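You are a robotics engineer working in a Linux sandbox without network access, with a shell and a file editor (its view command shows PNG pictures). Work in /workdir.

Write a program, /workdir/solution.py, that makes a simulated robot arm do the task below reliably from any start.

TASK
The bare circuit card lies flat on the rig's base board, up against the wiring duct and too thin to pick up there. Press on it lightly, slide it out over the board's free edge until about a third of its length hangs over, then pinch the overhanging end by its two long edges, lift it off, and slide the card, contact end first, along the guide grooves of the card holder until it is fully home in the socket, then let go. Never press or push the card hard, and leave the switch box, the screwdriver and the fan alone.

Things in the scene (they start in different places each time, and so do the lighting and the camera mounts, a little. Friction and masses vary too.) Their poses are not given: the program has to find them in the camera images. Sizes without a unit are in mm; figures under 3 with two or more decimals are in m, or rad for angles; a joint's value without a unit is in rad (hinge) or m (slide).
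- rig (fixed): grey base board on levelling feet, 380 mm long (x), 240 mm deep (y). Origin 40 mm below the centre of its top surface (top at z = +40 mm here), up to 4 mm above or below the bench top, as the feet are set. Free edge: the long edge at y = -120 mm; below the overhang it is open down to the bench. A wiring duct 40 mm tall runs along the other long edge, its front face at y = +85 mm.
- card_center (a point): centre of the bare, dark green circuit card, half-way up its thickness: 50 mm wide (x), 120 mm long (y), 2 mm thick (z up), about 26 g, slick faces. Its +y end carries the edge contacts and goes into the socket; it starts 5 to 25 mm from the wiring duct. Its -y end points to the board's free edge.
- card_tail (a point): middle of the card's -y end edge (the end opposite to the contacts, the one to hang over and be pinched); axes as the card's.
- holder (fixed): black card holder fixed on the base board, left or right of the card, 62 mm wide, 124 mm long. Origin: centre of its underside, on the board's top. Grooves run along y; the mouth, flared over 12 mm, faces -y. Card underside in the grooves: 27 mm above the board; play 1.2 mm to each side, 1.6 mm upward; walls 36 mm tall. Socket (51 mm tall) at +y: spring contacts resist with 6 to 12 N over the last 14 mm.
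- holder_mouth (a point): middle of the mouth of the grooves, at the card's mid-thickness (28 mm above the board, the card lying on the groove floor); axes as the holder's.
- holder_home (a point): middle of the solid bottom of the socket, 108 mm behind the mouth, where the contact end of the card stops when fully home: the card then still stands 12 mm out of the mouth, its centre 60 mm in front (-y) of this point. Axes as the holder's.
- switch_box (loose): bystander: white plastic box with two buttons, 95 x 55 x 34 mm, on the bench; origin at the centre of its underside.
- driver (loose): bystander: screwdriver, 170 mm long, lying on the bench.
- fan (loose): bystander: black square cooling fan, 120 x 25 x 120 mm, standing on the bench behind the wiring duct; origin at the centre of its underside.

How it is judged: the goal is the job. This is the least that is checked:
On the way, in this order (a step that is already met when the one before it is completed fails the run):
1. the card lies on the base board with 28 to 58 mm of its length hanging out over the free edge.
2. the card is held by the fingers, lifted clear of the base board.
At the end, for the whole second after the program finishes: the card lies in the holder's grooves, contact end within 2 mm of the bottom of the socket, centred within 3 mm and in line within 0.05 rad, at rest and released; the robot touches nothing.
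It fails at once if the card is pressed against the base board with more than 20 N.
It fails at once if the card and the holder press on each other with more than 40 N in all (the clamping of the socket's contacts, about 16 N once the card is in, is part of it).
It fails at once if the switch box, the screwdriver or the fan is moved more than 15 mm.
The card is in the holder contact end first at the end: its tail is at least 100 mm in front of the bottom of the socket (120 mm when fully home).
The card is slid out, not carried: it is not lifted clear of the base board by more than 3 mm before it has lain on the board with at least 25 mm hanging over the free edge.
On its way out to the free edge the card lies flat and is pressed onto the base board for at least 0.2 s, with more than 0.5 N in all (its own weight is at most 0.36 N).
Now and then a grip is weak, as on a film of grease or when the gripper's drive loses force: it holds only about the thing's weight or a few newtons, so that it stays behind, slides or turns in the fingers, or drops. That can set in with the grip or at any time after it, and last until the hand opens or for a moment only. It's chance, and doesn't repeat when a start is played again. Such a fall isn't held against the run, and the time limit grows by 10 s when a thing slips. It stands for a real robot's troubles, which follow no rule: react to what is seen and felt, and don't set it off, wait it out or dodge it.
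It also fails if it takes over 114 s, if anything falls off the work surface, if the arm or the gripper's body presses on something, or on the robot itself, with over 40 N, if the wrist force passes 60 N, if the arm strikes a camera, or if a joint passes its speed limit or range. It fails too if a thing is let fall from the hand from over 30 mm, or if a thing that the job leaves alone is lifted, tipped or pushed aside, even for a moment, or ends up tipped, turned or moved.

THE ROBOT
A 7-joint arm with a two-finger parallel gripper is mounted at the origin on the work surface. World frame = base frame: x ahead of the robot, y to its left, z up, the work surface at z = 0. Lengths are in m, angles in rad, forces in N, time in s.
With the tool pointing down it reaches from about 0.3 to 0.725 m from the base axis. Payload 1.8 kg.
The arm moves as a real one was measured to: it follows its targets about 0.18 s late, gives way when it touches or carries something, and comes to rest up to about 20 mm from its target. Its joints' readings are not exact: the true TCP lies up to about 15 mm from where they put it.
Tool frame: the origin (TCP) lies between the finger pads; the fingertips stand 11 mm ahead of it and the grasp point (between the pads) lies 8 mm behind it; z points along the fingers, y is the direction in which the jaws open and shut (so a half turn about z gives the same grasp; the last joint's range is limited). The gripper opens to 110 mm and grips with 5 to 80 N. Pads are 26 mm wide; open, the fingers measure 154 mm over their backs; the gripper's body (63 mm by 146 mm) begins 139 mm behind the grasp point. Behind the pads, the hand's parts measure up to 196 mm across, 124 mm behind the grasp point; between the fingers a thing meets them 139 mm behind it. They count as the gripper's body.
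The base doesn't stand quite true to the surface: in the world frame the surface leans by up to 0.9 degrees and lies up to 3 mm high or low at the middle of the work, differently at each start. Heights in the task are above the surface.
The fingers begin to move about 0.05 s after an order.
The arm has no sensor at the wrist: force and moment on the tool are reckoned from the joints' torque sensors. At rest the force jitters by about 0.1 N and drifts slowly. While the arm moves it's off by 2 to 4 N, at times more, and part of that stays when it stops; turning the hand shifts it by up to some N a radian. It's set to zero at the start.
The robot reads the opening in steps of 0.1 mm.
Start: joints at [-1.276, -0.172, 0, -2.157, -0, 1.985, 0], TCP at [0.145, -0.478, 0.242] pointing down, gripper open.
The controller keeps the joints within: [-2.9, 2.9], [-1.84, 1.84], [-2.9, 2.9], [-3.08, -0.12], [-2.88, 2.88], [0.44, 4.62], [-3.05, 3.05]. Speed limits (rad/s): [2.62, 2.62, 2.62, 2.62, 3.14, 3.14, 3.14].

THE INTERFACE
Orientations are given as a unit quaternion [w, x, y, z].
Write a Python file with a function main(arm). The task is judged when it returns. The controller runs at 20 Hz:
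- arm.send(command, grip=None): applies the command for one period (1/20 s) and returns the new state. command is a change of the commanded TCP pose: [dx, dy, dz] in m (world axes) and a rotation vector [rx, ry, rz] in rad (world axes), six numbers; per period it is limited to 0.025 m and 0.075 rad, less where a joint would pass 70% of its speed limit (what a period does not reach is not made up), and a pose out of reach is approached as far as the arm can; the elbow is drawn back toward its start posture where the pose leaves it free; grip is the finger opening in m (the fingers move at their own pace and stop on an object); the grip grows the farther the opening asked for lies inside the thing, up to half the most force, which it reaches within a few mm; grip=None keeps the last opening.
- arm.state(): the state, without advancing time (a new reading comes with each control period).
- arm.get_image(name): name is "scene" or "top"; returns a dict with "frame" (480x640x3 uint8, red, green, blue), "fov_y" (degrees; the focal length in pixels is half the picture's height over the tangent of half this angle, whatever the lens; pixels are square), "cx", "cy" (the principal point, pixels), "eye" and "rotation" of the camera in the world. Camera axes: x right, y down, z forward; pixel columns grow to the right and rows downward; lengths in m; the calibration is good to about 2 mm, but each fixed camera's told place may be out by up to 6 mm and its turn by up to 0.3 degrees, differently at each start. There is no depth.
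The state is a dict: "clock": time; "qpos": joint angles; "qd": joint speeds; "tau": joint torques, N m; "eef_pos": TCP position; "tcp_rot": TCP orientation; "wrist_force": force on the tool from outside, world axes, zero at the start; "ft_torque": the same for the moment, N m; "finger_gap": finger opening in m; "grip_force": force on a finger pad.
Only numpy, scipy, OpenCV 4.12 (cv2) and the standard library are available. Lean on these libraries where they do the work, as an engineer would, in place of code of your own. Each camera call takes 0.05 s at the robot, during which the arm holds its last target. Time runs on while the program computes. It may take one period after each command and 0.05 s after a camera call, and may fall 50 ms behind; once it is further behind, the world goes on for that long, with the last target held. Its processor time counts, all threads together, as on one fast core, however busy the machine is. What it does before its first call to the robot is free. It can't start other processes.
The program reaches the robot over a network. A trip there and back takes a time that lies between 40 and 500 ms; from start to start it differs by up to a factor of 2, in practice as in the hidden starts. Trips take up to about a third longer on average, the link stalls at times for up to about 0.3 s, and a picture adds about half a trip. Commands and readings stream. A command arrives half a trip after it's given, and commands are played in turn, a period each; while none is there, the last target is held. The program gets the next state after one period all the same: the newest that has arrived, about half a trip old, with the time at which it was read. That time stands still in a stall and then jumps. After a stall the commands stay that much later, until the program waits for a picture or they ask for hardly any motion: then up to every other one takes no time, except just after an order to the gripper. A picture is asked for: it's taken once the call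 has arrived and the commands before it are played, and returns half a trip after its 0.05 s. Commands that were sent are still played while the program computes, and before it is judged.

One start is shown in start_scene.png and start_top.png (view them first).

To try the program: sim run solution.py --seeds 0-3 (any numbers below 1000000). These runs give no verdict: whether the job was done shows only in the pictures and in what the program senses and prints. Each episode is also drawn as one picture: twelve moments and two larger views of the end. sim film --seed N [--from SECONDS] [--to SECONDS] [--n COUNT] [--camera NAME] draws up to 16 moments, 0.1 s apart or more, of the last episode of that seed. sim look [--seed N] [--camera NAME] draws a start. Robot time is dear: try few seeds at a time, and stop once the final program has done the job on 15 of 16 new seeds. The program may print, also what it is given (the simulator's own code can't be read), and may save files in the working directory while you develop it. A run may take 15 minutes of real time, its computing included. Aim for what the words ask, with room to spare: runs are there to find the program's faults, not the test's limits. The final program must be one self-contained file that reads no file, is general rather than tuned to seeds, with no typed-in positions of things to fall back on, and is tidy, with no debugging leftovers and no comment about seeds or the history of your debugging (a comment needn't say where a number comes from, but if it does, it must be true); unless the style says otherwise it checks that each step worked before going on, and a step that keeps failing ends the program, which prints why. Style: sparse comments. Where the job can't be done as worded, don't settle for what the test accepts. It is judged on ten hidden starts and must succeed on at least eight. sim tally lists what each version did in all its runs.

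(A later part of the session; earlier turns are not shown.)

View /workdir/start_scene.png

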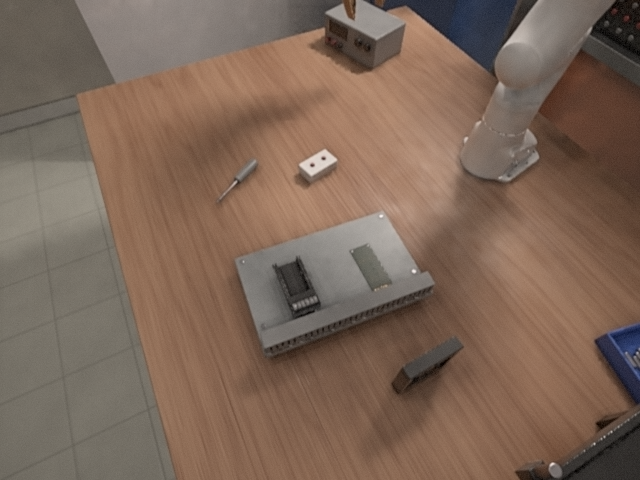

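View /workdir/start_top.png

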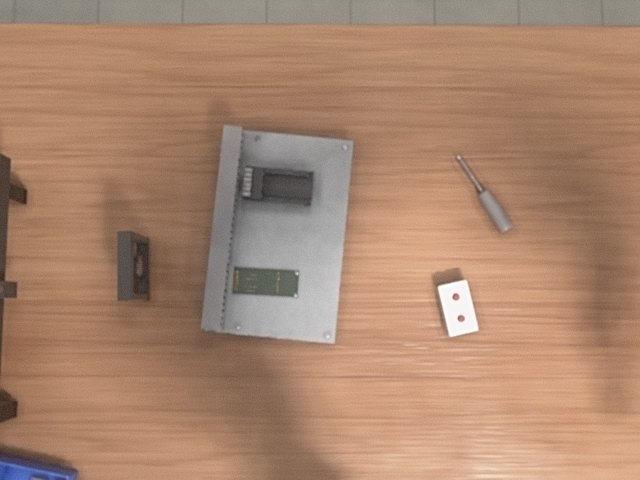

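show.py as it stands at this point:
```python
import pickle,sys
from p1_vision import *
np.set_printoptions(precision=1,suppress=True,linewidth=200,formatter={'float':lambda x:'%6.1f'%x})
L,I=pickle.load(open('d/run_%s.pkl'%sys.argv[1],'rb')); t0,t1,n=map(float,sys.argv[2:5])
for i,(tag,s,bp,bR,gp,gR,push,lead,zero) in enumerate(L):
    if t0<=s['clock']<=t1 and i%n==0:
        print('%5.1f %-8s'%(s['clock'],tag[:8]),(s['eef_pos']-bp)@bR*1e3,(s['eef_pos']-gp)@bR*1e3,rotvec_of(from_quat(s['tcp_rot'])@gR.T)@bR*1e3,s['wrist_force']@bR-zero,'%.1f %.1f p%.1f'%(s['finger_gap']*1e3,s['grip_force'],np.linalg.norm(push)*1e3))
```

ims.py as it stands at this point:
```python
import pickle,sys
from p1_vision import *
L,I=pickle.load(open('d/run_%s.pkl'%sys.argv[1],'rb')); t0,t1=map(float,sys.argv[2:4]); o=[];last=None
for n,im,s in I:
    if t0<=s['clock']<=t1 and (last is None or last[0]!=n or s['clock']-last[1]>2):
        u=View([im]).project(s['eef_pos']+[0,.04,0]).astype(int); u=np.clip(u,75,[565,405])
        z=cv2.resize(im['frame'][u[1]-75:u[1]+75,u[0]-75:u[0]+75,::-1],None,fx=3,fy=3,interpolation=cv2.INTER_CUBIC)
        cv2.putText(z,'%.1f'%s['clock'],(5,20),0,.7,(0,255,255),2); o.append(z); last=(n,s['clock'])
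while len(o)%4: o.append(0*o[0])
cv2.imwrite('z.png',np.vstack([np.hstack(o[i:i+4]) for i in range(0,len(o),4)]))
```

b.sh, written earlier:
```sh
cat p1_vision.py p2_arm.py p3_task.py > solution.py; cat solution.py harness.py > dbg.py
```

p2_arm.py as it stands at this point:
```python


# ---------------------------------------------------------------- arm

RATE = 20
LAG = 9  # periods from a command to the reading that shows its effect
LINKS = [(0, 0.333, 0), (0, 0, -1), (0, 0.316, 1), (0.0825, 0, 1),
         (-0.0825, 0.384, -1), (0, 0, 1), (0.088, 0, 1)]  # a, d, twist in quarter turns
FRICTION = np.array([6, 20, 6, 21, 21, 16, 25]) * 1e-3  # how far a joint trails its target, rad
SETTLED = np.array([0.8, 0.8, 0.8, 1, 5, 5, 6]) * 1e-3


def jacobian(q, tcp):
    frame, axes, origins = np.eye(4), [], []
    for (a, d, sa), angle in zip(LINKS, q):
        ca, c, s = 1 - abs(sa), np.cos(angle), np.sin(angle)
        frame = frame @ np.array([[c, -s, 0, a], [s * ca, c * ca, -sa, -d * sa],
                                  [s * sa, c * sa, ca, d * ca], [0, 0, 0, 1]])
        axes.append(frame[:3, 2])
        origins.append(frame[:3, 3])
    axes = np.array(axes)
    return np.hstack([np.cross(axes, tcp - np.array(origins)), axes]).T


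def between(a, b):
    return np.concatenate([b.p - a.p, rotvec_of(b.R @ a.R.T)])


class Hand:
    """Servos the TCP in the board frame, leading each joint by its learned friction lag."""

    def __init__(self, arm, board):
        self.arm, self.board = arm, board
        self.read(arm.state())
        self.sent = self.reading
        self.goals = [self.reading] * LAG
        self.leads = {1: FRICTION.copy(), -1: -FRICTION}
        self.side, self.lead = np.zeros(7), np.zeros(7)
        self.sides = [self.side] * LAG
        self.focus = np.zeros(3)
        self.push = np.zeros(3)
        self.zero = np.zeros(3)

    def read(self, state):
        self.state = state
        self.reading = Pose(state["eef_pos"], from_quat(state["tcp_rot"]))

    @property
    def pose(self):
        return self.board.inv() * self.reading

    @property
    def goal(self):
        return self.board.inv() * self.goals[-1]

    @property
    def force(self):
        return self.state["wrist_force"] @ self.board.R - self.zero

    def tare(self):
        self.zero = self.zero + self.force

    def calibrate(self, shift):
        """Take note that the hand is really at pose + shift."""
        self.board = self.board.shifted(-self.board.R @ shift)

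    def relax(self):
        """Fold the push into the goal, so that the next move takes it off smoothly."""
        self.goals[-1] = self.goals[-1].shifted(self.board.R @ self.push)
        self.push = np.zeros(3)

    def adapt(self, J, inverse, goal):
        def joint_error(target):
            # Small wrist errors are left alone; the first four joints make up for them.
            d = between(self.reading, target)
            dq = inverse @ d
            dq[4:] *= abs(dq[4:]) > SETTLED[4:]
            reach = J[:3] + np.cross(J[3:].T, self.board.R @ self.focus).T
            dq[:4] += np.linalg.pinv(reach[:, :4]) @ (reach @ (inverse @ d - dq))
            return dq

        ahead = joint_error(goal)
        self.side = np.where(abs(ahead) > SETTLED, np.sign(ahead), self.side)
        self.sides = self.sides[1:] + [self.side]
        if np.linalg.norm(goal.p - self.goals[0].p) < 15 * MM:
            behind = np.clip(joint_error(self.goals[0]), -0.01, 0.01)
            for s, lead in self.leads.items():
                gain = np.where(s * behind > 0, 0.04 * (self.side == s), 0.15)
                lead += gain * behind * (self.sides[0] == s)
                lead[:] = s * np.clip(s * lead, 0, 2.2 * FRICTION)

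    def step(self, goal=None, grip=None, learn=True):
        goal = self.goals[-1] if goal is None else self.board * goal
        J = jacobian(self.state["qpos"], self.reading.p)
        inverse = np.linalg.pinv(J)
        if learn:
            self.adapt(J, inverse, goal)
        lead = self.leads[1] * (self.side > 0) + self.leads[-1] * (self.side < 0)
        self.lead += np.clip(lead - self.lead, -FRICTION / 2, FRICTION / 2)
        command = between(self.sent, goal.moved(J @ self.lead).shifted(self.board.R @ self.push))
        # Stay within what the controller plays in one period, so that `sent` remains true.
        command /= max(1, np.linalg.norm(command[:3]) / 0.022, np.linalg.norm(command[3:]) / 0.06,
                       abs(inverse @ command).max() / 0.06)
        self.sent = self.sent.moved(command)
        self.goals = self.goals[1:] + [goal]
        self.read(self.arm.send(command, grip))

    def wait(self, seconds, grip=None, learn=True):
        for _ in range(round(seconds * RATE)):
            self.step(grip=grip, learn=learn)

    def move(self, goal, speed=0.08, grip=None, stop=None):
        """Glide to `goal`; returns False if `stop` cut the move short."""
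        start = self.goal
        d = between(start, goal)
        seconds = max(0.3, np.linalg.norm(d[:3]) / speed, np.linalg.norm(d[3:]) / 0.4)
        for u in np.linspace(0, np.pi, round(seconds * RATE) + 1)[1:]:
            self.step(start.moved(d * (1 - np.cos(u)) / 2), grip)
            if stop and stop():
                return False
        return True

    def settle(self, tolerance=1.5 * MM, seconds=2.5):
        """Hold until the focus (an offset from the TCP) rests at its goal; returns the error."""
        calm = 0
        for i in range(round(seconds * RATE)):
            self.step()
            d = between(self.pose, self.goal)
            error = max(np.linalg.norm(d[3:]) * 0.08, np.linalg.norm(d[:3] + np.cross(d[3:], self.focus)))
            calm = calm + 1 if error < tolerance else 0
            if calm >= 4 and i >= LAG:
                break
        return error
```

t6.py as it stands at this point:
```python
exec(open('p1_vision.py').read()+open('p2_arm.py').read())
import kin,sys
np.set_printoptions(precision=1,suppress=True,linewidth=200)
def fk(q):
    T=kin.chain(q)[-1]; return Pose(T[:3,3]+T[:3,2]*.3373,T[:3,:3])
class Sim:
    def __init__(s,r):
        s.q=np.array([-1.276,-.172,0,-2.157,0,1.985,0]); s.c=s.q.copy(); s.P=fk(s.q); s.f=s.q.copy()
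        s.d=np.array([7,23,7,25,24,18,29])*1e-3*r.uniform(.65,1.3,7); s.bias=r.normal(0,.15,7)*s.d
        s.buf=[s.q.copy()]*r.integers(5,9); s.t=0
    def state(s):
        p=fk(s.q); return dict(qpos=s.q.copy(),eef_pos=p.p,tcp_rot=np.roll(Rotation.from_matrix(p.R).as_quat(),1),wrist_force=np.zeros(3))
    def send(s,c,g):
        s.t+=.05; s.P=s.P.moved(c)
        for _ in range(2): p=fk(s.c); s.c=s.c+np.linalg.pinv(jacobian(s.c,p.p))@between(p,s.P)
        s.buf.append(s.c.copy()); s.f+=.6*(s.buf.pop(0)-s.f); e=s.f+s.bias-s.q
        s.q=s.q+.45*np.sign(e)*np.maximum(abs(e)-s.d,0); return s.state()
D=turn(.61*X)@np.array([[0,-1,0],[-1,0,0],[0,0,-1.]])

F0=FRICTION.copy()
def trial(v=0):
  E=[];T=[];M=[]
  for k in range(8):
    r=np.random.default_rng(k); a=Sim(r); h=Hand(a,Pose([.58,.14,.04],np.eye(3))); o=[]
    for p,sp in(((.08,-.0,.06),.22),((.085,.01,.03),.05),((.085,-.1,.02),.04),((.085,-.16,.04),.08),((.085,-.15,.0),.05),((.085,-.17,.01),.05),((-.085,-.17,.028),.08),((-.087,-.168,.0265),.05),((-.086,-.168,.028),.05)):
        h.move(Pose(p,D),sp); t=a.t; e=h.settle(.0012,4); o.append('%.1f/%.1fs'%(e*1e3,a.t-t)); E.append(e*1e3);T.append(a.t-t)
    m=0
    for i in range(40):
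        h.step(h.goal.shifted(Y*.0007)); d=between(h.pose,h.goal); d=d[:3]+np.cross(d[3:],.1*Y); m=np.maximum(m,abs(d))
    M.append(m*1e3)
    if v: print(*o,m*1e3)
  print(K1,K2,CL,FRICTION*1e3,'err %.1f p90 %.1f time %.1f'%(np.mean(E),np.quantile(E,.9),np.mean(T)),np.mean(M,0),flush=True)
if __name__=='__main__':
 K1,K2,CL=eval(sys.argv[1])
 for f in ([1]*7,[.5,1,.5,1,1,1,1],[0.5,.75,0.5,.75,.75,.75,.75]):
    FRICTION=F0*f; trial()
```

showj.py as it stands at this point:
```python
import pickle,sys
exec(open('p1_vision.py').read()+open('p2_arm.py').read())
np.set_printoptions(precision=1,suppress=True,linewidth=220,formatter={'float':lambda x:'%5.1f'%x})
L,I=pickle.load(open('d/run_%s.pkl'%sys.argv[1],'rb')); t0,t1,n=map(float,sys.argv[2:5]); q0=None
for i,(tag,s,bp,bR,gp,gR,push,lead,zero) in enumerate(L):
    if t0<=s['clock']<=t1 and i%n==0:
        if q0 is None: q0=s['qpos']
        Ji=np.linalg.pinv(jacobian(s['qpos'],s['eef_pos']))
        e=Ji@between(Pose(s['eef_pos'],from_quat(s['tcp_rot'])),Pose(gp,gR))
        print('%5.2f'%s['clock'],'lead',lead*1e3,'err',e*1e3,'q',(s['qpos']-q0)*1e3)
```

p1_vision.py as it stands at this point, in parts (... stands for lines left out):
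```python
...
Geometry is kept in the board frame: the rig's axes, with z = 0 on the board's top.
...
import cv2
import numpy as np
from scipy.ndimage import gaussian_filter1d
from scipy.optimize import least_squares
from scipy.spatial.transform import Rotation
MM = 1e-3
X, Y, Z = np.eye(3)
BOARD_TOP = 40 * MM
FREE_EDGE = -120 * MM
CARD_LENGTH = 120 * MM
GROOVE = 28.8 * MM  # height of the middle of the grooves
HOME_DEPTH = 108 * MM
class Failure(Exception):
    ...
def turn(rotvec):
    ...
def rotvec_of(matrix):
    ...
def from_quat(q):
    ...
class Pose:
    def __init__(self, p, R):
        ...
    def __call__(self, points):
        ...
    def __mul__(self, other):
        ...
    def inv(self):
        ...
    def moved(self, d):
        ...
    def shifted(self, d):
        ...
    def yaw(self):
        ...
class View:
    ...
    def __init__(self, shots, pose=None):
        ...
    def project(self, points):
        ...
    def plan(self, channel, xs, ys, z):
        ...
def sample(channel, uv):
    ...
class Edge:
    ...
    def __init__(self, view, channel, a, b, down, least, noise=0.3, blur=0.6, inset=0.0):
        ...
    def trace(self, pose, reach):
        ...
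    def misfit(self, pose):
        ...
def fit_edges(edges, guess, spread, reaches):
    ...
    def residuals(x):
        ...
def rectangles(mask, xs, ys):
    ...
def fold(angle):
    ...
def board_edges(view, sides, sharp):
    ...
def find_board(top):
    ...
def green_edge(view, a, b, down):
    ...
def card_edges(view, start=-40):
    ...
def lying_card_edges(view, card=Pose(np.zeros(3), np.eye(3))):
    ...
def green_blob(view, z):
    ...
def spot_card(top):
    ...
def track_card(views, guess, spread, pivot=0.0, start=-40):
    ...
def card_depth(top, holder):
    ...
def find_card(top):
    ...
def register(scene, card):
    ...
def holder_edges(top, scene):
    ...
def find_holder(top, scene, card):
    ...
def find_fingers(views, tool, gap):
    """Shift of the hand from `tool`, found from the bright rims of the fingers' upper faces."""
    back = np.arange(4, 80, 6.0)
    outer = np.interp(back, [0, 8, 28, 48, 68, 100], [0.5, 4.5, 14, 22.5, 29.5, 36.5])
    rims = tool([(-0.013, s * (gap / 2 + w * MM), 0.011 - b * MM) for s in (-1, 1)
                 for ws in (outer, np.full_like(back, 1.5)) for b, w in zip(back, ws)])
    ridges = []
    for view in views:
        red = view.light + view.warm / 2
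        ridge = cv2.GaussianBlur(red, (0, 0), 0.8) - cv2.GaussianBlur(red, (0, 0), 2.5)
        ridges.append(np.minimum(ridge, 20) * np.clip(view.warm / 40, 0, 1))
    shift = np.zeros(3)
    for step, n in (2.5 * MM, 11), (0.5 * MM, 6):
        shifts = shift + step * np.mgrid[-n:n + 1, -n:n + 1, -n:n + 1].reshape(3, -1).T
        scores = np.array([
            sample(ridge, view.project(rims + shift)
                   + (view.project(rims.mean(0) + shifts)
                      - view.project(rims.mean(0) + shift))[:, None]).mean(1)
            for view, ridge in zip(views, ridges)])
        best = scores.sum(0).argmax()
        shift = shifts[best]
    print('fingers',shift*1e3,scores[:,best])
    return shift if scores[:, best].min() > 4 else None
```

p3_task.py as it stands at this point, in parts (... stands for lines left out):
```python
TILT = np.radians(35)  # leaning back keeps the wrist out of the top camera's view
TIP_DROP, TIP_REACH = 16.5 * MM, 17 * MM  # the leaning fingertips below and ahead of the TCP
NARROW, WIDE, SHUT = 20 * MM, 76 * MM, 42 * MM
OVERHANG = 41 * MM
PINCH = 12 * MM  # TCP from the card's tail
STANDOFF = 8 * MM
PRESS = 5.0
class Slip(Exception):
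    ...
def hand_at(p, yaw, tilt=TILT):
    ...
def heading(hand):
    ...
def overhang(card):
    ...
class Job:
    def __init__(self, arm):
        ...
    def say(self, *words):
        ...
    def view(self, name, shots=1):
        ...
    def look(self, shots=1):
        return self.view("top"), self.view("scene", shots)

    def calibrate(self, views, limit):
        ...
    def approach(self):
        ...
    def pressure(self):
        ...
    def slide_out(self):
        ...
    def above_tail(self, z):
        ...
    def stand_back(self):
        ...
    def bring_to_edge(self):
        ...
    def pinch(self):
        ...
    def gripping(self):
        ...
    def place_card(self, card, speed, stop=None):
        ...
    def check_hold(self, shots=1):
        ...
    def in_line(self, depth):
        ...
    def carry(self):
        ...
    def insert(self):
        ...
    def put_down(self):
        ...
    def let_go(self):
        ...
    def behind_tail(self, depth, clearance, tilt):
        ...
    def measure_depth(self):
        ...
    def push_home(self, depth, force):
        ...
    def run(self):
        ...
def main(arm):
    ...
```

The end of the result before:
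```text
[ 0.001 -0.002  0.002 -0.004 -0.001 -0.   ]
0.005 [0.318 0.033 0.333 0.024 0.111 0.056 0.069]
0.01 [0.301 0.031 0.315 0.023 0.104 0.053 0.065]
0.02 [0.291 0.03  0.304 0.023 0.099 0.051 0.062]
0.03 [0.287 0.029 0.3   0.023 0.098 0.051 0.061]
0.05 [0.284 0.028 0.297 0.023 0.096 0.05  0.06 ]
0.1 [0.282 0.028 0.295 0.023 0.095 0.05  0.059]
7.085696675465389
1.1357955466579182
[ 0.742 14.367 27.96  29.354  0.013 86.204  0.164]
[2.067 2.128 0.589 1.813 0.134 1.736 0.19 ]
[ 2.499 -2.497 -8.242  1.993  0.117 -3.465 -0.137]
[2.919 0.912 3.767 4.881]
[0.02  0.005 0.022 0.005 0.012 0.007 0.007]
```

```bash
cd /workdir; python3 - <<'E'
s=open('p2_arm.py').read()
a=s.index('FRICTION ='); b=s.index('SETTLED =')
s=s[:a]+'''FLANGE = 0.23  # behind the TCP
# The arm yields like springs in its joints plus one at its flange.
JOINT_SPRINGS = np.array([40, 30, 50, 25, 35, 25, 10])
FLANGE_SPRING = np.array([400, 400, 400, 15, 15, 15])
# Spring torques, N m, at which the joints start to turn: SAG plus or minus FRICTION.
SAG = np.array([0, -1.2, 0, 0.7, 0.45, 0, 0])
FRICTION = np.array([0.4, 1.2, 0.4, 1.0, 0.5, 0.52, 0.42])
'''+s[b:]
a=s.index('    def adapt'); b=s.index('        command = between(self.sent')
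s=s[:a]+'''    def adapt(self, J, inverse, springs, goal):
        def joint_error(target):
            # Small wrist errors are left alone; the first four joints make up for them.
            d = between(self.reading, target)
            dq = inverse @ d
            dq[4:] *= abs(dq[4:]) > SETTLED[4:]
            reach = J[:3] + np.cross(J[3:].T, self.board.R @ self.focus).T
            dq[:4] += np.linalg.pinv(reach[:, :4]) @ (reach @ (inverse @ d - dq))
            return dq

        ahead = joint_error(goal)
        self.side = np.where(abs(ahead) > SETTLED, np.sign(ahead), self.side)
        if MODE&1: self.side = np.where(ahead * self.side < 0, 0, self.side)
        self.sides = self.sides[1:] + [self.side]
        if np.linalg.norm(goal.p - self.goals[0].p) < 15 * MM:
            behind = np.clip(joint_error(self.goals[0]), -0.01, 0.01)
            torque = behind / np.diag(np.linalg.inv(springs)) if MODE&2 else behind * np.diag(springs)
            for s, lead in self.leads.items():
                gain = np.where(s * behind > 0, K1 * (self.side == s), K2)
                lead += gain * torque * (self.sides[0] == s)
                lead[:] = s * np.clip(s * lead, -0.5 * FRICTION, 2 * FRICTION + 0.3)

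    def step(self, goal=None, grip=None, learn=True):
        goal = self.goals[-1] if goal is None else self.board * goal
        J = jacobian(self.state["qpos"], self.reading.p)
        inverse = np.linalg.pinv(J)
        flange = np.vstack([J[:3] - np.cross(J[3:].T, FLANGE * self.reading.R[:, 2]).T, J[3:]])
        springs = np.diag(JOINT_SPRINGS) + flange.T * FLANGE_SPRING @ flange
        if learn:
            self.adapt(J, inverse, springs, goal)
        lead = SAG + self.leads[1] * (self.side > 0) + self.leads[-1] * (self.side < 0)
        self.lead += np.clip(lead - self.lead, -FRICTION / 2, FRICTION / 2)
        offset = J @ np.linalg.solve(springs, self.lead)
'''+s[b:].replace('J @ self.lead','offset')
open('p2_arm.py','w').write(s)
E
cat > t6.py <<'E'
import sys
exec(open('model.py').read())
np.set_printoptions(precision=1,suppress=True,linewidth=200)
class Sim:
    def __init__(s,r):
        s.q=Q0.copy(); s.c=s.q.copy(); s.P=fk(s.q); s.v=np.zeros(7)
        s.f=np.array([.6,1.35,.6,1.1,.57,.6,.46])*r.uniform(.75,1.25,7); s.bias=-SAG+r.normal(0,.15,7)*s.f
        s.Kq=JOINT_SPRINGS*r.uniform(.85,1.15,7); s.Kx=FLANGE_SPRING*r.uniform(.85,1.15)
        s.buf=[s.q.copy()]*r.integers(5,9); s.t=0
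    def state(s):
        p=fk(s.q); return dict(qpos=s.q.copy(),eef_pos=p.p,tcp_rot=np.roll(Rotation.from_matrix(p.R).as_quat(),1),wrist_force=np.zeros(3))
    def send(s,c,g):
        s.t+=.05; s.P=s.P.moved(c)
        p=fk(s.c); J=jacobian(s.c,p.p); Ji=np.linalg.pinv(J); s.c=s.c+Ji@between(p,s.P)-.01*(np.eye(7)-Ji@J)[2]*s.c[2]
        s.buf.append(s.c.copy()); Jf=jacobian(s.q,fk(s.q)([0,0,-.23])); K=np.diag(s.Kq)+Jf.T*s.Kx@Jf
        s.v=dyn(K*2.6,K@(s.buf.pop(0)-s.q)+s.bias,s.f,s.v); s.q=s.q+s.v; return s.state()
D=turn(.61*X)@np.array([[0,-1,0],[-1,0,0],[0,0,-1.]])
def trial(v=0):
  E=[];T=[];M=[];A=[]
  for k in range(8):
    r=np.random.default_rng(k); a=Sim(r); h=Hand(a,Pose([.58,.14,.04],np.eye(3))); o=[]; h.focus=.1*Y
    for p,sp in(((.08,-.0,.06),.22),((.085,.01,.03),.05),((.085,-.1,.02),.04),((.085,-.16,.04),.08),((.085,-.15,.0),.05),((.085,-.17,.01),.05),((-.085,-.17,.028),.08),((-.087,-.168,.0265),.05),((-.086,-.168,.028),.05)):
        h.move(Pose(p,D),sp); t=a.t; e=h.settle(.0012,4); o.append('%.1f/%.1fs'%(e*1e3,a.t-t)); E.append(e*1e3);T.append(a.t-t)
        m=0
        for i in range(12): h.step(); m=max(m,np.linalg.norm(h.pose.p-h.goal.p))
        A.append(m*1e3)
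    m=0
    for i in range(40):
        h.step(h.goal.shifted(Y*.0007)); d=between(h.pose,h.goal); d=d[:3]+np.cross(d[3:],.1*Y); m=np.maximum(m,abs(d))
    M.append(m*1e3)
    if v: print(*o,m*1e3)
  print(K1,K2,MODE,'err %.1f p90 %.1f time %.1f after %.1f max %.1f'%(np.mean(E),np.quantile(E,.9),np.mean(T),np.mean(A),np.max(A)),np.mean(M,0),flush=True)
MODE=int(sys.argv[1])
for K1,K2 in eval(sys.argv[2]): trial()
E
export OMP_NUM_THREADS=1 OPENBLAS_NUM_THREADS=1; for m in 0 1 2 3; do python3 t6.py $m '[(.03,.06),(.05,.1),(.08,.15),(.12,.2)]' & done | sort -k3,3 -s; wait
```

```text
0.03 0.06 0 err 0.9 p90 1.1 time 1.5 after 1.2 max 4.1 [1.  6.8 0.8]
0.05 0.1 0 err 1.1 p90 1.8 time 1.8 after 1.9 max 5.4 [1.2 6.9 0.7]
0.08 0.15 0 err 2.9 p90 5.8 time 3.0 after 4.3 max 8.7 [3.7 7.  2.1]
0.12 0.2 0 err 4.7 p90 7.1 time 3.9 after 5.8 max 10.2 [6.6 7.6 3.9]
0.03 0.06 1 err 0.9 p90 1.1 time 1.5 after 1.2 max 4.0 [0.9 6.6 1. ]
0.05 0.1 1 err 0.8 p90 1.0 time 1.7 after 1.6 max 3.9 [1.4 6.6 0.9]
0.08 0.15 1 err 2.6 p90 5.8 time 2.8 after 4.1 max 8.0 [3.3 6.2 2. ]
0.12 0.2 1 err 4.2 p90 7.0 time 3.7 after 5.6 max 10.2 [5.9 7.1 3.2]
0.03 0.06 2 err 0.9 p90 1.1 time 1.4 after 1.0 max 3.4 [0.9 7.  0.8]
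0.05 0.1 2 err 0.9 p90 1.1 time 1.4 after 1.2 max 3.4 [0.9 6.9 0.8]
0.08 0.15 2 err 0.8 p90 1.1 time 1.4 after 1.4 max 3.2 [1.2 6.9 0.8]
0.12 0.2 2 err 1.1 p90 2.7 time 1.8 after 2.2 max 5.3 [1.9 6.7 1.7]
0.03 0.06 3 err 0.8 p90 1.1 time 1.3 after 1.2 max 3.4 [1.  6.6 0.9]
0.05 0.1 3 err 0.9 p90 1.2 time 1.3 after 1.2 max 3.6 [1.1 6.7 1.2]
0.08 0.15 3 err 0.8 p90 1.1 time 1.3 after 1.3 max 3.2 [1.2 6.8 1.2]
0.12 0.2 3 err 1.1 p90 1.9 time 1.8 after 2.2 max 5.0 [2.  6.9 1.3]
```

```bash
cd /workdir; python3 - <<'E'
s=open('p2_arm.py').read()
s=s.replace('''        self.side = np.where(abs(ahead) > SETTLED, np.sign(ahead), self.side)
        if MODE&1: self.side = np.where(ahead * self.side < 0, 0, self.side)
''','''        self.side = np.sign(ahead) * ((abs(ahead) > SETTLED) | (ahead * self.side > 0))
''').replace(' if MODE&2 else behind * np.diag(springs)','').replace('K1 *','0.05 *').replace('K2)','0.12)')
open('p2_arm.py','w').write(s)
s=open('p1_vision.py').read()
s=s.replace('.min() > 4','.min() > 6.5')
open('p1_vision.py','w').write(s)
s=open('p3_task.py').read()
s=s.replace('''        return self.view("top"), self.view("scene", shots)
''','''        """Both views, taken while the hand is still."""
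        top = self.view("top")
        before = self.hand.pose.p
        scene = self.view("scene", shots)
        if np.linalg.norm(self.hand.pose.p - before) > 0.7 * MM:
            top = self.view("top")
        return top, scene
''')
open('p3_task.py','w').write(s)
E
sh b.sh; sim run dbg.py --seeds 2;  python3 show.py 4147281 5 115 8;python3 ims.py 4147281 3 120
```

View /workdir/z.png

```text
seed 2: ran (62.64 s, 0.19 s of it while the program computed)
  peaks (forces smoothed over 0.04 s; joint_speed as a share of its limit): {'wrist_N': 9.86, 'joint_speed': 0.18}
  printed:
    holder 0.6093152761459351 -0.08499999999999991 -0.04699999999999996 -0.05000000000000002 0.9367088607594937
      1.7 s: card [77.4 11.7  1. ] -0.0562800344430934 holder [-82.6 -47.8   0. ] -0.03865755695627154
    fingers [ 0.5  9.5 -2. ] [15.3 15.4]
     11.1 s: touch [78.  29.1 14.7]
    fingers [1.  0.  4.5] [16.7  9.7]
    track 0.875 [ 3.1 -1.9  0. ] [  0.    0.  -20.6]
     19.9 s: the card hangs over by 37 mm
     23.1 s: pinch [  79.6 -145.8    1.1] [  79.3 -145.4    1. ] 0.044688 40.00190613674931
    track 0.8863636363636364 [-0.3  0.6 -3.4] [71.2 -0.   2.6]
    track 0.7727272727272727 [-0.5  2.  -1. ] [ 42.   -0.  -17.5]
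     29.8 s: miss [  1.8 -11.6   3.2] [ 37.3  -1.5 -17.2]
    track 0.7954545454545454 [-0.2  0.  -0.8] [11.8 -0.   1.2]
     32.7 s: miss [-0.9 -7.4  0.2] [ 6.  -0.5  0.7]
     35.0 s: inserted 0.0015246368966585072 [0. 0. 0.] [-1.8 -7.   0.9]
    track 0.7045454545454546 [-0.7 -0.6 -2. ] [13.7 -0.  -0.3]
    track 0.7045454545454546 [ 0.3  0.3 -0.7] [ 9.6 -0.  -0. ]
     39.6 s: miss [  1.3 -13.7  -0.1] [7.2 1.1 1.2]
    track 0.8181818181818182 [-0.1 -0.3 -0.3] [21.1 -0.  -3.3]
     42.3 s: miss [ 0.6 -7.8  2.4] [22.6  3.4 -7.8]
    track 0.6590909090909091 [-0.6  0.  -1.6] [-29.8   0.    6.6]
     44.6 s: miss [ 0.  -6.  -2.7] [-22.2  -1.2   1.3]
    track 0.7954545454545454 [0.8 0.9 0.7] [32.3 -0.  -2.3]
     46.5 s: miss [ 0.9 -6.9  4. ] [32.1  1.7 -4. ]
     48.9 s: inserted 0.0022961738134151324 [0. 0. 0.] [-1.2 -7.4  1.7]
    track 0.7272727272727273 [-0.2 -0.8  0. ] [-3.9  0.   1.4]
    track 0.7272727272727273 [-0.5  1.   0.3] [-3.1 -0.  -7.5]
     53.3 s: miss [  0.4 -13.   -0.1] [ -2.7   1.4 -10. ]
    track 0.7954545454545454 [ 0.  -0.9  0.4] [-20.1   0.    1.5]
     56.1 s: miss [-0.5 -9.1 -2.1] [-22.4   1.6   1.8]
    track 0.8181818181818182 [0.2 0.2 0.3] [ 7.  -0.  -1.2]
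     58.0 s: miss [ 0.9 -7.1  1.2] [ 9.6  1.5 -4.1]
     60.2 s: inserted 0.001563287464460883 [-0.1  0.   0. ] [-3.3 -7.   1.4]
    Stopped: the card does not enter the grooves
    log 4147281
seed 2 drawn, picture: /workdir/pics/film_10_2.png
1 run
  5.3 approach [  39.0  -42.1   93.8] [ -30.3  -41.4    6.7] [ -48.4  -12.0   33.0] [  -0.6   -1.5   -0.1] 20.0 0.0 p0.0
  5.7 approach [  66.9    1.0   86.2] [ -10.5  -10.7    1.2] [ -16.5   -4.1   14.0] [  -0.1   -2.1    0.5] 20.0 0.0 p0.0
  6.1 approach [  76.4   12.9   84.1] [  -1.0    1.3   -0.9] [  -1.3   -1.1    5.0] [  -1.0   -0.9    0.8] 20.0 0.0 p0.0
  7.3 slide_ou [  79.4   17.8   81.1] [   1.2   -7.6   26.4] [  -7.8   -2.7   -0.8] [  -0.8   -1.3    0.4] 20.0 0.0 p0.0
  7.7 slide_ou [  76.4   25.8   58.5] [  -2.0   -3.9   32.0] [  -0.5    0.2   -0.7] [  -0.6   -1.5   -0.5] 20.0 0.0 p0.0
  8.1 slide_ou [  74.1   30.3   21.6] [  -4.3    0.7   -4.9] [  -0.0    8.2    1.0] [  -0.0   -1.4   -0.6] 20.0 0.0 p0.0
  8.5 slide_ou [  80.0   28.0   24.5] [   1.6   -1.6   -2.0] [  -4.7   -1.7   -1.7] [   0.3   -1.6   -0.8] 20.0 0.0 p0.0
  8.9 slide_ou [  80.7   27.3   26.0] [   2.3   -2.4   -0.5] [  -8.3   -5.1   -1.4] [   0.4   -1.9   -1.0] 20.0 0.0 p0.0
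  9.3 slide_ou [  78.0   29.1   27.9] [  -0.4   -0.5    2.4] [   1.4    4.7   -3.4] [   0.2   -0.1   -0.1] 20.0 0.0 p0.0
  9.7 slide_ou [  77.5   29.2   26.4] [  -0.9   -0.5    4.9] [  -2.5    4.6   -0.9] [  -0.4   -0.1    0.9] 20.0 0.0 p0.0
 10.1 slide_ou [  77.2   29.9   23.6] [  -1.2    0.3    6.1] [   0.8    3.5    1.6] [  -0.6   -0.2    0.5] 20.0 0.0 p0.0
 10.5 slide_ou [  77.8   29.6   18.8] [  -0.6   -0.1    5.3] [   3.1    1.4    0.9] [  -0.6   -0.5   -0.2] 20.0 0.0 p0.0
 10.9 slide_ou [  78.0   29.1   14.9] [  -0.4   -0.5    5.4] [  -2.9    1.2   -0.1] [  -0.3   -0.2    1.5] 20.0 0.8 p0.0
 11.3 slide_ou [  78.5   29.9   14.4] [   0.5    0.8   -0.2] [   1.3   -1.4    0.2] [  -0.9   -1.2    3.8] 20.0 1.7 p8.0
 11.7 slide_ou [  78.8   30.1   14.1] [   0.8    1.0   -0.0] [   4.1   -2.6   -0.0] [  -1.5   -1.8    4.7] 20.0 2.2 p8.6
 12.1 slide_ou [  78.9   29.8   14.0] [   0.9    4.6   -0.0] [   4.4   -2.7   -2.4] [  -1.3   -0.9    5.1] 20.0 2.4 p8.8
 12.5 slide_ou [  78.4   28.6   14.1] [   0.4   13.2   -0.0] [   4.5   -0.7   -7.6] [   0.5    1.2    4.3] 20.0 2.0 p9.0
 12.9 slide_ou [  78.3   21.3   14.0] [   0.2   20.3   -0.0] [   2.9   -1.3  -10.0] [  -0.5    1.2    4.8] 20.0 2.0 p9.6
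 13.3 slide_ou [  78.1    6.7   13.8] [   0.1   23.3   -0.0] [   6.4   -1.1  -13.4] [  -1.0    1.5    4.4] 20.0 1.8 p10.1
 13.7 slide_ou [  77.7  -11.1   13.6] [  -0.3   24.3   -0.0] [   7.6   -1.8  -16.0] [   0.1    2.2    3.6] 20.0 1.7 p10.9
 14.1 slide_ou [  78.4  -28.1   13.0] [   0.4   25.3   -0.1] [  11.3   -1.1  -15.1] [   0.2    2.9    3.3] 20.0 2.1 p11.8
 14.5 slide_ou [  79.0  -45.8   12.6] [   1.0   22.6   -0.0] [  13.0   -1.9  -14.0] [   0.5    3.4    4.3] 20.0 2.3 p12.3
 14.9 slide_ou [  79.2  -59.7   12.3] [   1.2   19.0   -0.0] [  14.2   -2.2  -12.0] [   0.1    3.6    4.8] 20.0 2.4 p12.6
 15.3 slide_ou [  78.9  -70.5   12.2] [   0.9   12.9   -0.0] [  12.6   -1.4   -7.7] [  -0.7    4.0    4.8] 20.0 2.4 p12.7
 15.7 slide_ou [  78.2  -76.7   12.2] [   0.2    6.9    0.0] [   9.2    0.8   -3.8] [  -0.3    4.6    5.6] 20.0 2.2 p12.7
 16.1 slide_ou [  77.8  -78.1   12.1] [  -0.2    5.5   -0.0] [   6.0    0.8   -0.1] [  -0.7    4.8    6.2] 20.0 2.3 p12.6
 16.5 slide_ou [  77.9  -78.3   12.1] [  -0.1    2.6   -7.7] [   5.6    0.6    0.0] [  -0.8    5.1    6.2] 20.0 2.4 p0.0
 16.8 slide_ou [  79.2  -80.2   14.8] [   1.4   -2.0  -25.2] [   1.4   -4.1    1.6] [  -0.8    1.7    0.1] 20.0 0.0 p0.0
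 17.3 bring_to [  75.6  -80.2   41.7] [  -1.9   30.7    4.2] [  -8.4    2.5    9.0] [  -0.9    1.1   -0.6] 24.8 0.0 p0.0
 17.7 bring_to [  74.6  -97.1   41.9] [  -2.6   46.5    6.9] [  -4.3    5.4   -3.4] [  -0.5    1.8   -0.3] 75.9 0.0 p0.0
 18.1 bring_to [  73.4 -144.4   37.1] [  -3.8   -0.8    2.1] [  -5.0    5.8   -5.0] [  -0.1    0.2    1.3] 76.0 0.0 p0.0
 18.5 bring_to [  73.5 -148.0   36.3] [  -3.7   -4.4    1.3] [  -6.6    7.1   -1.4] [  -0.2    2.0    1.8] 76.0 0.0 p0.0
 18.9 bring_to [  75.9 -145.4   35.6] [  -1.3   -1.8    0.6] [  -5.3    3.3    1.2] [  -0.4    2.0    1.5] 76.0 0.0 p0.0
 20.1 pinch    [  79.7 -144.4   38.5] [   1.4   -0.6    2.4] [  -6.3   -1.1    2.0] [   0.0   -0.0   -0.1] 76.0 0.0 p0.0
 20.5 pinch    [  78.3 -144.3   36.6] [  -0.5    0.2   16.4] [  -5.0    1.8    9.4] [   0.3   -0.3   -0.1] 76.0 0.0 p0.0
 20.9 pinch    [  79.3 -145.3   19.5] [   0.0   -0.1   15.1] [  -7.9   -1.0    6.7] [  -0.1   -0.4   -0.3] 76.0 0.0 p0.0
 21.3 pinch    [  79.6 -146.2    3.5] [   0.3   -0.8    2.5] [  -7.6   -0.1    0.5] [   0.2    0.2   -1.1] 76.0 0.0 p0.0
 21.7 pinch    [  79.4 -145.8    0.7] [   0.1   -0.3   -0.3] [  -4.7    0.9   -0.8] [   0.3   -0.4   -0.6] 76.0 0.0 p0.0
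 22.1 pinch    [  79.5 -145.8    0.8] [   0.1   -0.3   -0.2] [  -4.3    0.8   -1.0] [   0.4   -0.5   -0.8] 71.2 0.0 p0.0
 22.5 pinch    [  79.5 -145.8    0.8] [   0.1   -0.3   -0.2] [  -4.3    0.8   -1.0] [   0.5   -0.6   -0.8] 55.3 0.0 p0.0
 22.9 pinch    [  79.5 -145.8    1.0] [   0.2   -0.4   -0.0] [  -3.8    0.6   -1.3] [   0.4   -0.5   -0.9] 44.7 40.0 p0.0
 23.3 carry    [  79.6 -145.8    1.2] [   0.3   -0.3   -5.0] [  -3.0    0.2   -1.6] [   0.2   -0.5   -0.9] 44.7 40.0 p0.0
 23.7 carry    [  79.0 -144.7    6.0] [  -0.4    0.7  -21.4] [   1.9   -0.2    1.9] [  -0.1   -1.2   -1.6] 44.7 40.0 p0.0
 24.1 carry    [  78.5 -145.1   30.1] [  -0.9    0.3    1.4] [   3.6   -1.1    2.7] [   0.7   -0.5    0.6] 44.7 40.0 p0.0
 25.6 carry    [  78.3 -147.7   28.0] [  -0.9    6.4   -1.9] [  20.2    0.6    8.7] [   1.1   -1.6    0.8] 44.7 40.0 p0.0
 26.0 carry    [  79.1 -155.4   27.3] [   1.4   15.1   -5.1] [  45.7    1.5   16.2] [   1.4   -1.0    0.4] 44.7 40.0 p0.0
 26.4 carry    [  78.8 -172.9   32.9] [  23.1   -2.4    0.6] [   2.7    0.1    2.6] [   1.0   -2.7   -0.9] 44.7 40.0 p0.0
 26.8 carry    [  59.5 -170.1   30.6] [  47.8    0.4   -1.7] [   1.1    3.7    2.3] [   0.6   -4.7   -1.3] 44.7 40.0 p0.0
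 27.2 carry    [  15.7 -168.1   32.4] [  53.5    2.4    0.0] [  10.8    1.8    3.4] [   0.7   -2.4   -1.4] 44.7 40.0 p0.0
 27.6 carry    [ -34.8 -167.5   32.7] [  40.3    3.0    0.4] [   9.0    2.9    4.0] [   0.9   -2.7   -1.2] 44.7 40.0 p0.0
 27.9 carry    [ -73.0 -170.9   32.9] [  13.8   -0.4    0.5] [   2.6    4.4    1.6] [   0.3   -1.3   -0.8] 44.7 40.0 p0.0
 28.4 carry    [ -87.3 -173.4   33.7] [  -0.6   -2.9    1.3] [  -0.2    2.4   -2.6] [   1.1   -1.0   -0.8] 44.7 40.0 p0.0
 28.8 carry    [ -86.4 -170.2   32.7] [   0.4    0.3    0.4] [  -3.7   -1.9   -0.5] [   1.6   -1.7   -0.4] 44.7 40.0 p0.0
 30.2 carry    [ -86.5 -169.9   32.5] [  -0.3   -3.6   -0.9] [  37.3   -1.5  -16.9] [   1.7   -2.2   -0.0] 44.7 40.0 p0.0
 30.6 carry    [ -84.7 -164.3   33.2] [   1.5    1.9   -0.2] [  -1.6   -0.6    2.2] [   1.0   -1.8   -0.3] 44.7 40.0 p0.0
 31.0 carry    [ -85.7 -166.9   33.5] [   0.5   -0.7    0.1] [  -3.9   -0.6   -3.8] [   1.0   -2.4   -0.6] 44.7 40.0 p0.0
 31.4 carry    [ -86.4 -168.6   33.7] [  -0.2   -2.4    0.3] [  -5.0   -0.4   -7.4] [   1.1   -1.9   -0.9] 44.7 40.0 p0.0
 32.8 insert   [ -86.8 -165.6   33.9] [  -0.9   -1.2   -0.4] [   6.0   -0.5    0.6] [   0.0   -0.1    0.0] 44.7 40.0 p0.0
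 33.2 insert   [ -86.2 -162.3   33.9] [  -0.5   -2.7   -0.4] [   4.5    0.1    3.4] [  -0.8   -0.6    0.1] 44.7 40.0 p0.0
 33.6 insert   [ -84.2 -158.8   33.9] [   1.4   -4.0   -0.3] [  -2.2   -2.3    2.7] [  -1.2   -0.3    0.3] 44.7 40.0 p0.0
 34.0 insert   [ -85.2 -156.9   34.9] [   0.1   -6.9    0.6] [  -3.2   -0.9    1.6] [  -0.4   -2.6    0.3] 44.8 40.0 p0.0
 34.4 insert   [ -85.1 -156.9   33.8] [   0.1  -11.6   -0.5] [ -11.8   -6.0   -0.4] [  -1.1   -3.9    0.5] 44.7 40.0 p0.0
 34.8 insert   [ -85.0 -156.7   33.1] [  -0.0  -16.3   -1.1] [ -14.6   -7.0   -1.2] [  -1.6   -6.0    0.9] 44.7 40.0 p0.0
 35.2 run      [ -84.8 -156.4   33.5] [   0.3  -12.9   -0.8] [ -15.0   -6.8   -2.1] [  -2.5   -9.1    1.2] 44.7 40.0 p0.0
 35.6 run      [ -84.9 -156.7   33.6] [   0.9    4.6   -0.7] [ -15.1   -6.3   -4.0] [  -2.1   -6.4    0.6] 44.7 40.0 p0.0
 36.0 carry    [ -86.9 -158.8   35.8] [  -0.9    7.4    1.5] [  -0.5   -1.4   -5.8] [   0.7    0.5   -0.5] 44.7 40.0 p0.0
 36.4 carry    [ -86.9 -165.4   36.4] [  -0.9    0.8    2.2] [  -0.7   -2.5   -2.4] [  -1.1    0.6   -0.3] 44.7 40.0 p0.0
 37.5 carry    [ -85.4 -165.9   35.0] [   0.2    3.0   -0.3] [   5.9   -0.5   -1.1] [  -0.8    0.6   -0.0] 44.7 40.0 p0.0
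 38.0 carry    [ -85.4 -165.9   35.0] [  -0.1    5.6   -1.3] [  12.8   -0.5   -1.2] [  -0.9    0.6    0.0] 44.7 40.0 p0.0
 38.4 carry    [ -84.5 -170.7   35.7] [   0.8    0.8   -0.6] [  -0.5    1.3    1.4] [  -0.8    0.3   -0.3] 44.7 40.0 p0.0
 39.8 carry    [ -84.3 -171.5   36.1] [   1.1   -4.3   -0.7] [   4.8    1.1    1.2] [  -0.9    0.6   -0.3] 44.7 40.0 p0.0
 40.2 carry    [ -84.5 -168.6   36.9] [   1.0   -2.8   -0.0] [   5.7    1.7    0.7] [  -0.5   -1.1   -0.1] 44.7 40.0 p0.0
 40.6 carry    [ -84.7 -163.5   38.0] [   0.8    2.2    1.1] [   2.1    2.4   -0.5] [  -0.4   -0.4   -0.4] 44.7 40.0 p0.0
 41.0 carry    [ -85.4 -164.2   37.4] [   0.1    1.6    0.5] [   1.4    2.9   -2.2] [  -0.2    0.2   -0.7] 44.7 40.0 p0.0
 42.5 carry    [ -85.6 -165.2   37.2] [  -0.1    0.3    0.1] [  12.0    3.4   -6.2] [  -0.3    0.0   -0.6] 44.7 40.0 p0.0
 42.9 carry    [ -85.9 -167.3   36.3] [  -0.4   -2.0   -1.0] [  11.0    2.6   -1.1] [  -0.6   -0.6   -0.5] 44.7 40.0 p0.0
 43.3 carry    [ -86.5 -164.9   37.8] [  -1.1    0.4    0.5] [  -2.5    4.7    1.2] [  -1.3   -0.9   -0.7] 44.7 40.0 p0.0
 44.7 carry    [ -84.7 -163.3   38.6] [   0.5    2.1    0.5] [  -7.3   -1.1   -1.9] [  -1.0   -0.6   -0.1] 44.7 40.0 p0.0
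 45.1 carry    [ -85.3 -163.6   38.9] [  -0.4    2.0    0.1] [ -12.3   -0.1   -1.0] [  -0.9    0.0   -0.1] 44.7 40.0 p0.0
 46.5 carry    [ -85.2 -165.4   38.7] [  -0.2    0.3   -0.1] [   2.0    1.7   -1.8] [  -0.7    0.2   -0.2] 44.7 40.0 p0.0
 46.9 insert   [ -85.0 -166.0   38.5] [   0.7   -1.6    0.3] [  29.8    0.9   -2.8] [   0.2   -0.3    0.0] 44.7 40.0 p0.0
 47.3 insert   [ -85.2 -163.5   38.0] [   0.3   -3.9   -0.2] [   1.3    3.1    2.3] [   0.2   -1.4    0.1] 44.7 40.0 p0.0
 47.7 insert   [ -85.7 -160.1   37.9] [  -0.4   -5.3   -0.3] [  -1.5    1.4    3.9] [   0.2   -1.8    0.1] 44.7 40.0 p0.0
 48.1 insert   [ -85.1 -156.3   38.0] [   0.0   -6.3   -0.2] [  -0.1   -1.4    0.5] [   0.2   -2.3    0.4] 44.7 40.0 p0.0
 48.5 insert   [ -85.2 -156.1   37.8] [  -0.2  -10.9   -0.4] [  -3.4   -3.4   -2.0] [  -0.4   -4.8    1.2] 44.7 40.0 p0.0
 48.9 run      [ -85.1 -155.8   37.7] [  -0.3  -14.6   -0.5] [  -5.0   -4.1   -3.4] [  -1.2   -7.7    1.7] 44.8 40.0 p0.0
 49.3 run      [ -85.1 -155.6   37.7] [   0.2   -0.9   -0.5] [  -5.0   -2.8   -5.8] [  -2.0   -9.3    1.8] 44.8 40.0 p0.0
 49.7 run      [ -85.5 -156.4   38.2] [   0.3    9.8   -0.0] [  -2.6   -1.1   -6.7] [   1.0   -0.3   -0.1] 44.7 40.0 p0.0
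 50.1 carry    [ -86.0 -165.7   38.5] [  -0.3    0.5    0.3] [   0.4    0.5   -1.9] [   0.7   -0.0    0.1] 44.7 40.0 p0.0
 50.5 carry    [ -86.1 -166.0   38.3] [  -0.3    0.2    0.1] [   0.3    1.0   -1.5] [   0.7    0.5    0.4] 44.7 40.0 p0.0
 51.6 carry    [ -86.1 -166.3   38.3] [  -0.5    5.1    0.1] [  -3.6    1.0   -0.8] [   0.6    0.7    0.4] 44.7 40.0 p0.0
 52.0 carry    [ -86.1 -171.1   38.3] [  -0.5    0.3    0.1] [   0.3    1.1   -2.1] [   0.1    0.6    0.3] 44.7 40.0 p0.0
 53.5 carry    [ -85.9 -171.3   38.1] [  -0.5   -1.2   -0.0] [  -0.3    1.4   -4.4] [   0.3    0.8    0.3] 44.7 40.0 p0.0
 53.9 carry    [ -85.9 -170.5   38.0] [  -0.9   -4.1    0.1] [  -2.6    1.6   -8.2] [   0.3    0.4    0.3] 44.7 40.0 p0.0
 54.2 carry    [ -85.9 -164.6   37.6] [  -0.8    1.8   -0.3] [  -2.1    2.2    4.3] [  -0.1   -0.3    0.7] 44.7 40.0 p0.0
 54.6 carry    [ -85.7 -164.7   37.7] [  -0.6    1.7   -0.2] [  -2.2    1.9    4.3] [  -0.0   -0.4    0.8] 44.7 40.0 p0.0
 55.0 carry    [ -85.5 -166.5   37.8] [  -0.4   -0.1   -0.2] [  -2.2    1.7    0.3] [  -0.5   -0.3    0.8] 44.7 40.0 p0.0
 56.5 carry    [ -85.4 -166.6   37.8] [  -0.3   -0.9    0.3] [ -22.4    1.6    1.7] [  -0.5   -0.1    0.8] 44.7 40.0 p0.0
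 56.9 carry    [ -85.1 -165.0   37.5] [   0.0    0.7   -0.1] [   2.3    1.5   -2.9] [   0.3   -0.7    0.4] 44.7 40.0 p0.0
 58.3 insert   [ -84.7 -165.1   37.3] [   0.4   -2.8    0.1] [   9.5    1.5   -4.1] [  -0.1   -0.0    0.0] 44.7 40.0 p0.0
 58.7 insert   [ -84.3 -162.6   37.3] [   0.6   -5.1    0.1] [   0.4    3.9   -3.0] [   0.1    0.4    0.2] 44.7 40.0 p0.0
 59.1 insert   [ -84.1 -156.8   36.9] [   0.6   -4.1   -0.3] [  -3.3    1.6   -0.0] [  -0.3   -0.6   -0.2] 44.7 40.0 p0.0
 59.5 insert   [ -84.5 -156.4   37.2] [   0.1   -8.5   -0.0] [  -4.0   -1.6   -3.6] [  -0.5   -2.3    0.1] 44.8 40.0 p0.0
 59.9 insert   [ -84.4 -156.1   37.5] [  -0.0  -13.0    0.3] [  -4.5   -2.3   -3.4] [  -1.2   -5.2    0.6] 44.8 40.0 p0.0
 60.3 run      [ -84.0 -156.2   35.6] [   0.4  -17.1   -1.6] [ -14.5   -9.1   -5.9] [  -3.5   -7.5    1.3] 44.7 40.0 p0.0
 60.7 run      [ -84.1 -155.8   37.0] [   0.7   -3.4   -0.2] [ -15.9  -10.7   -8.9] [  -3.7   -8.7    1.4] 44.8 40.0 p0.0
 61.1 run      [ -84.8 -156.5   37.3] [   0.5    9.1    0.1] [  -8.5   -4.4   -7.4] [  -1.0   -1.1   -0.5] 44.7 40.0 p0.0
```

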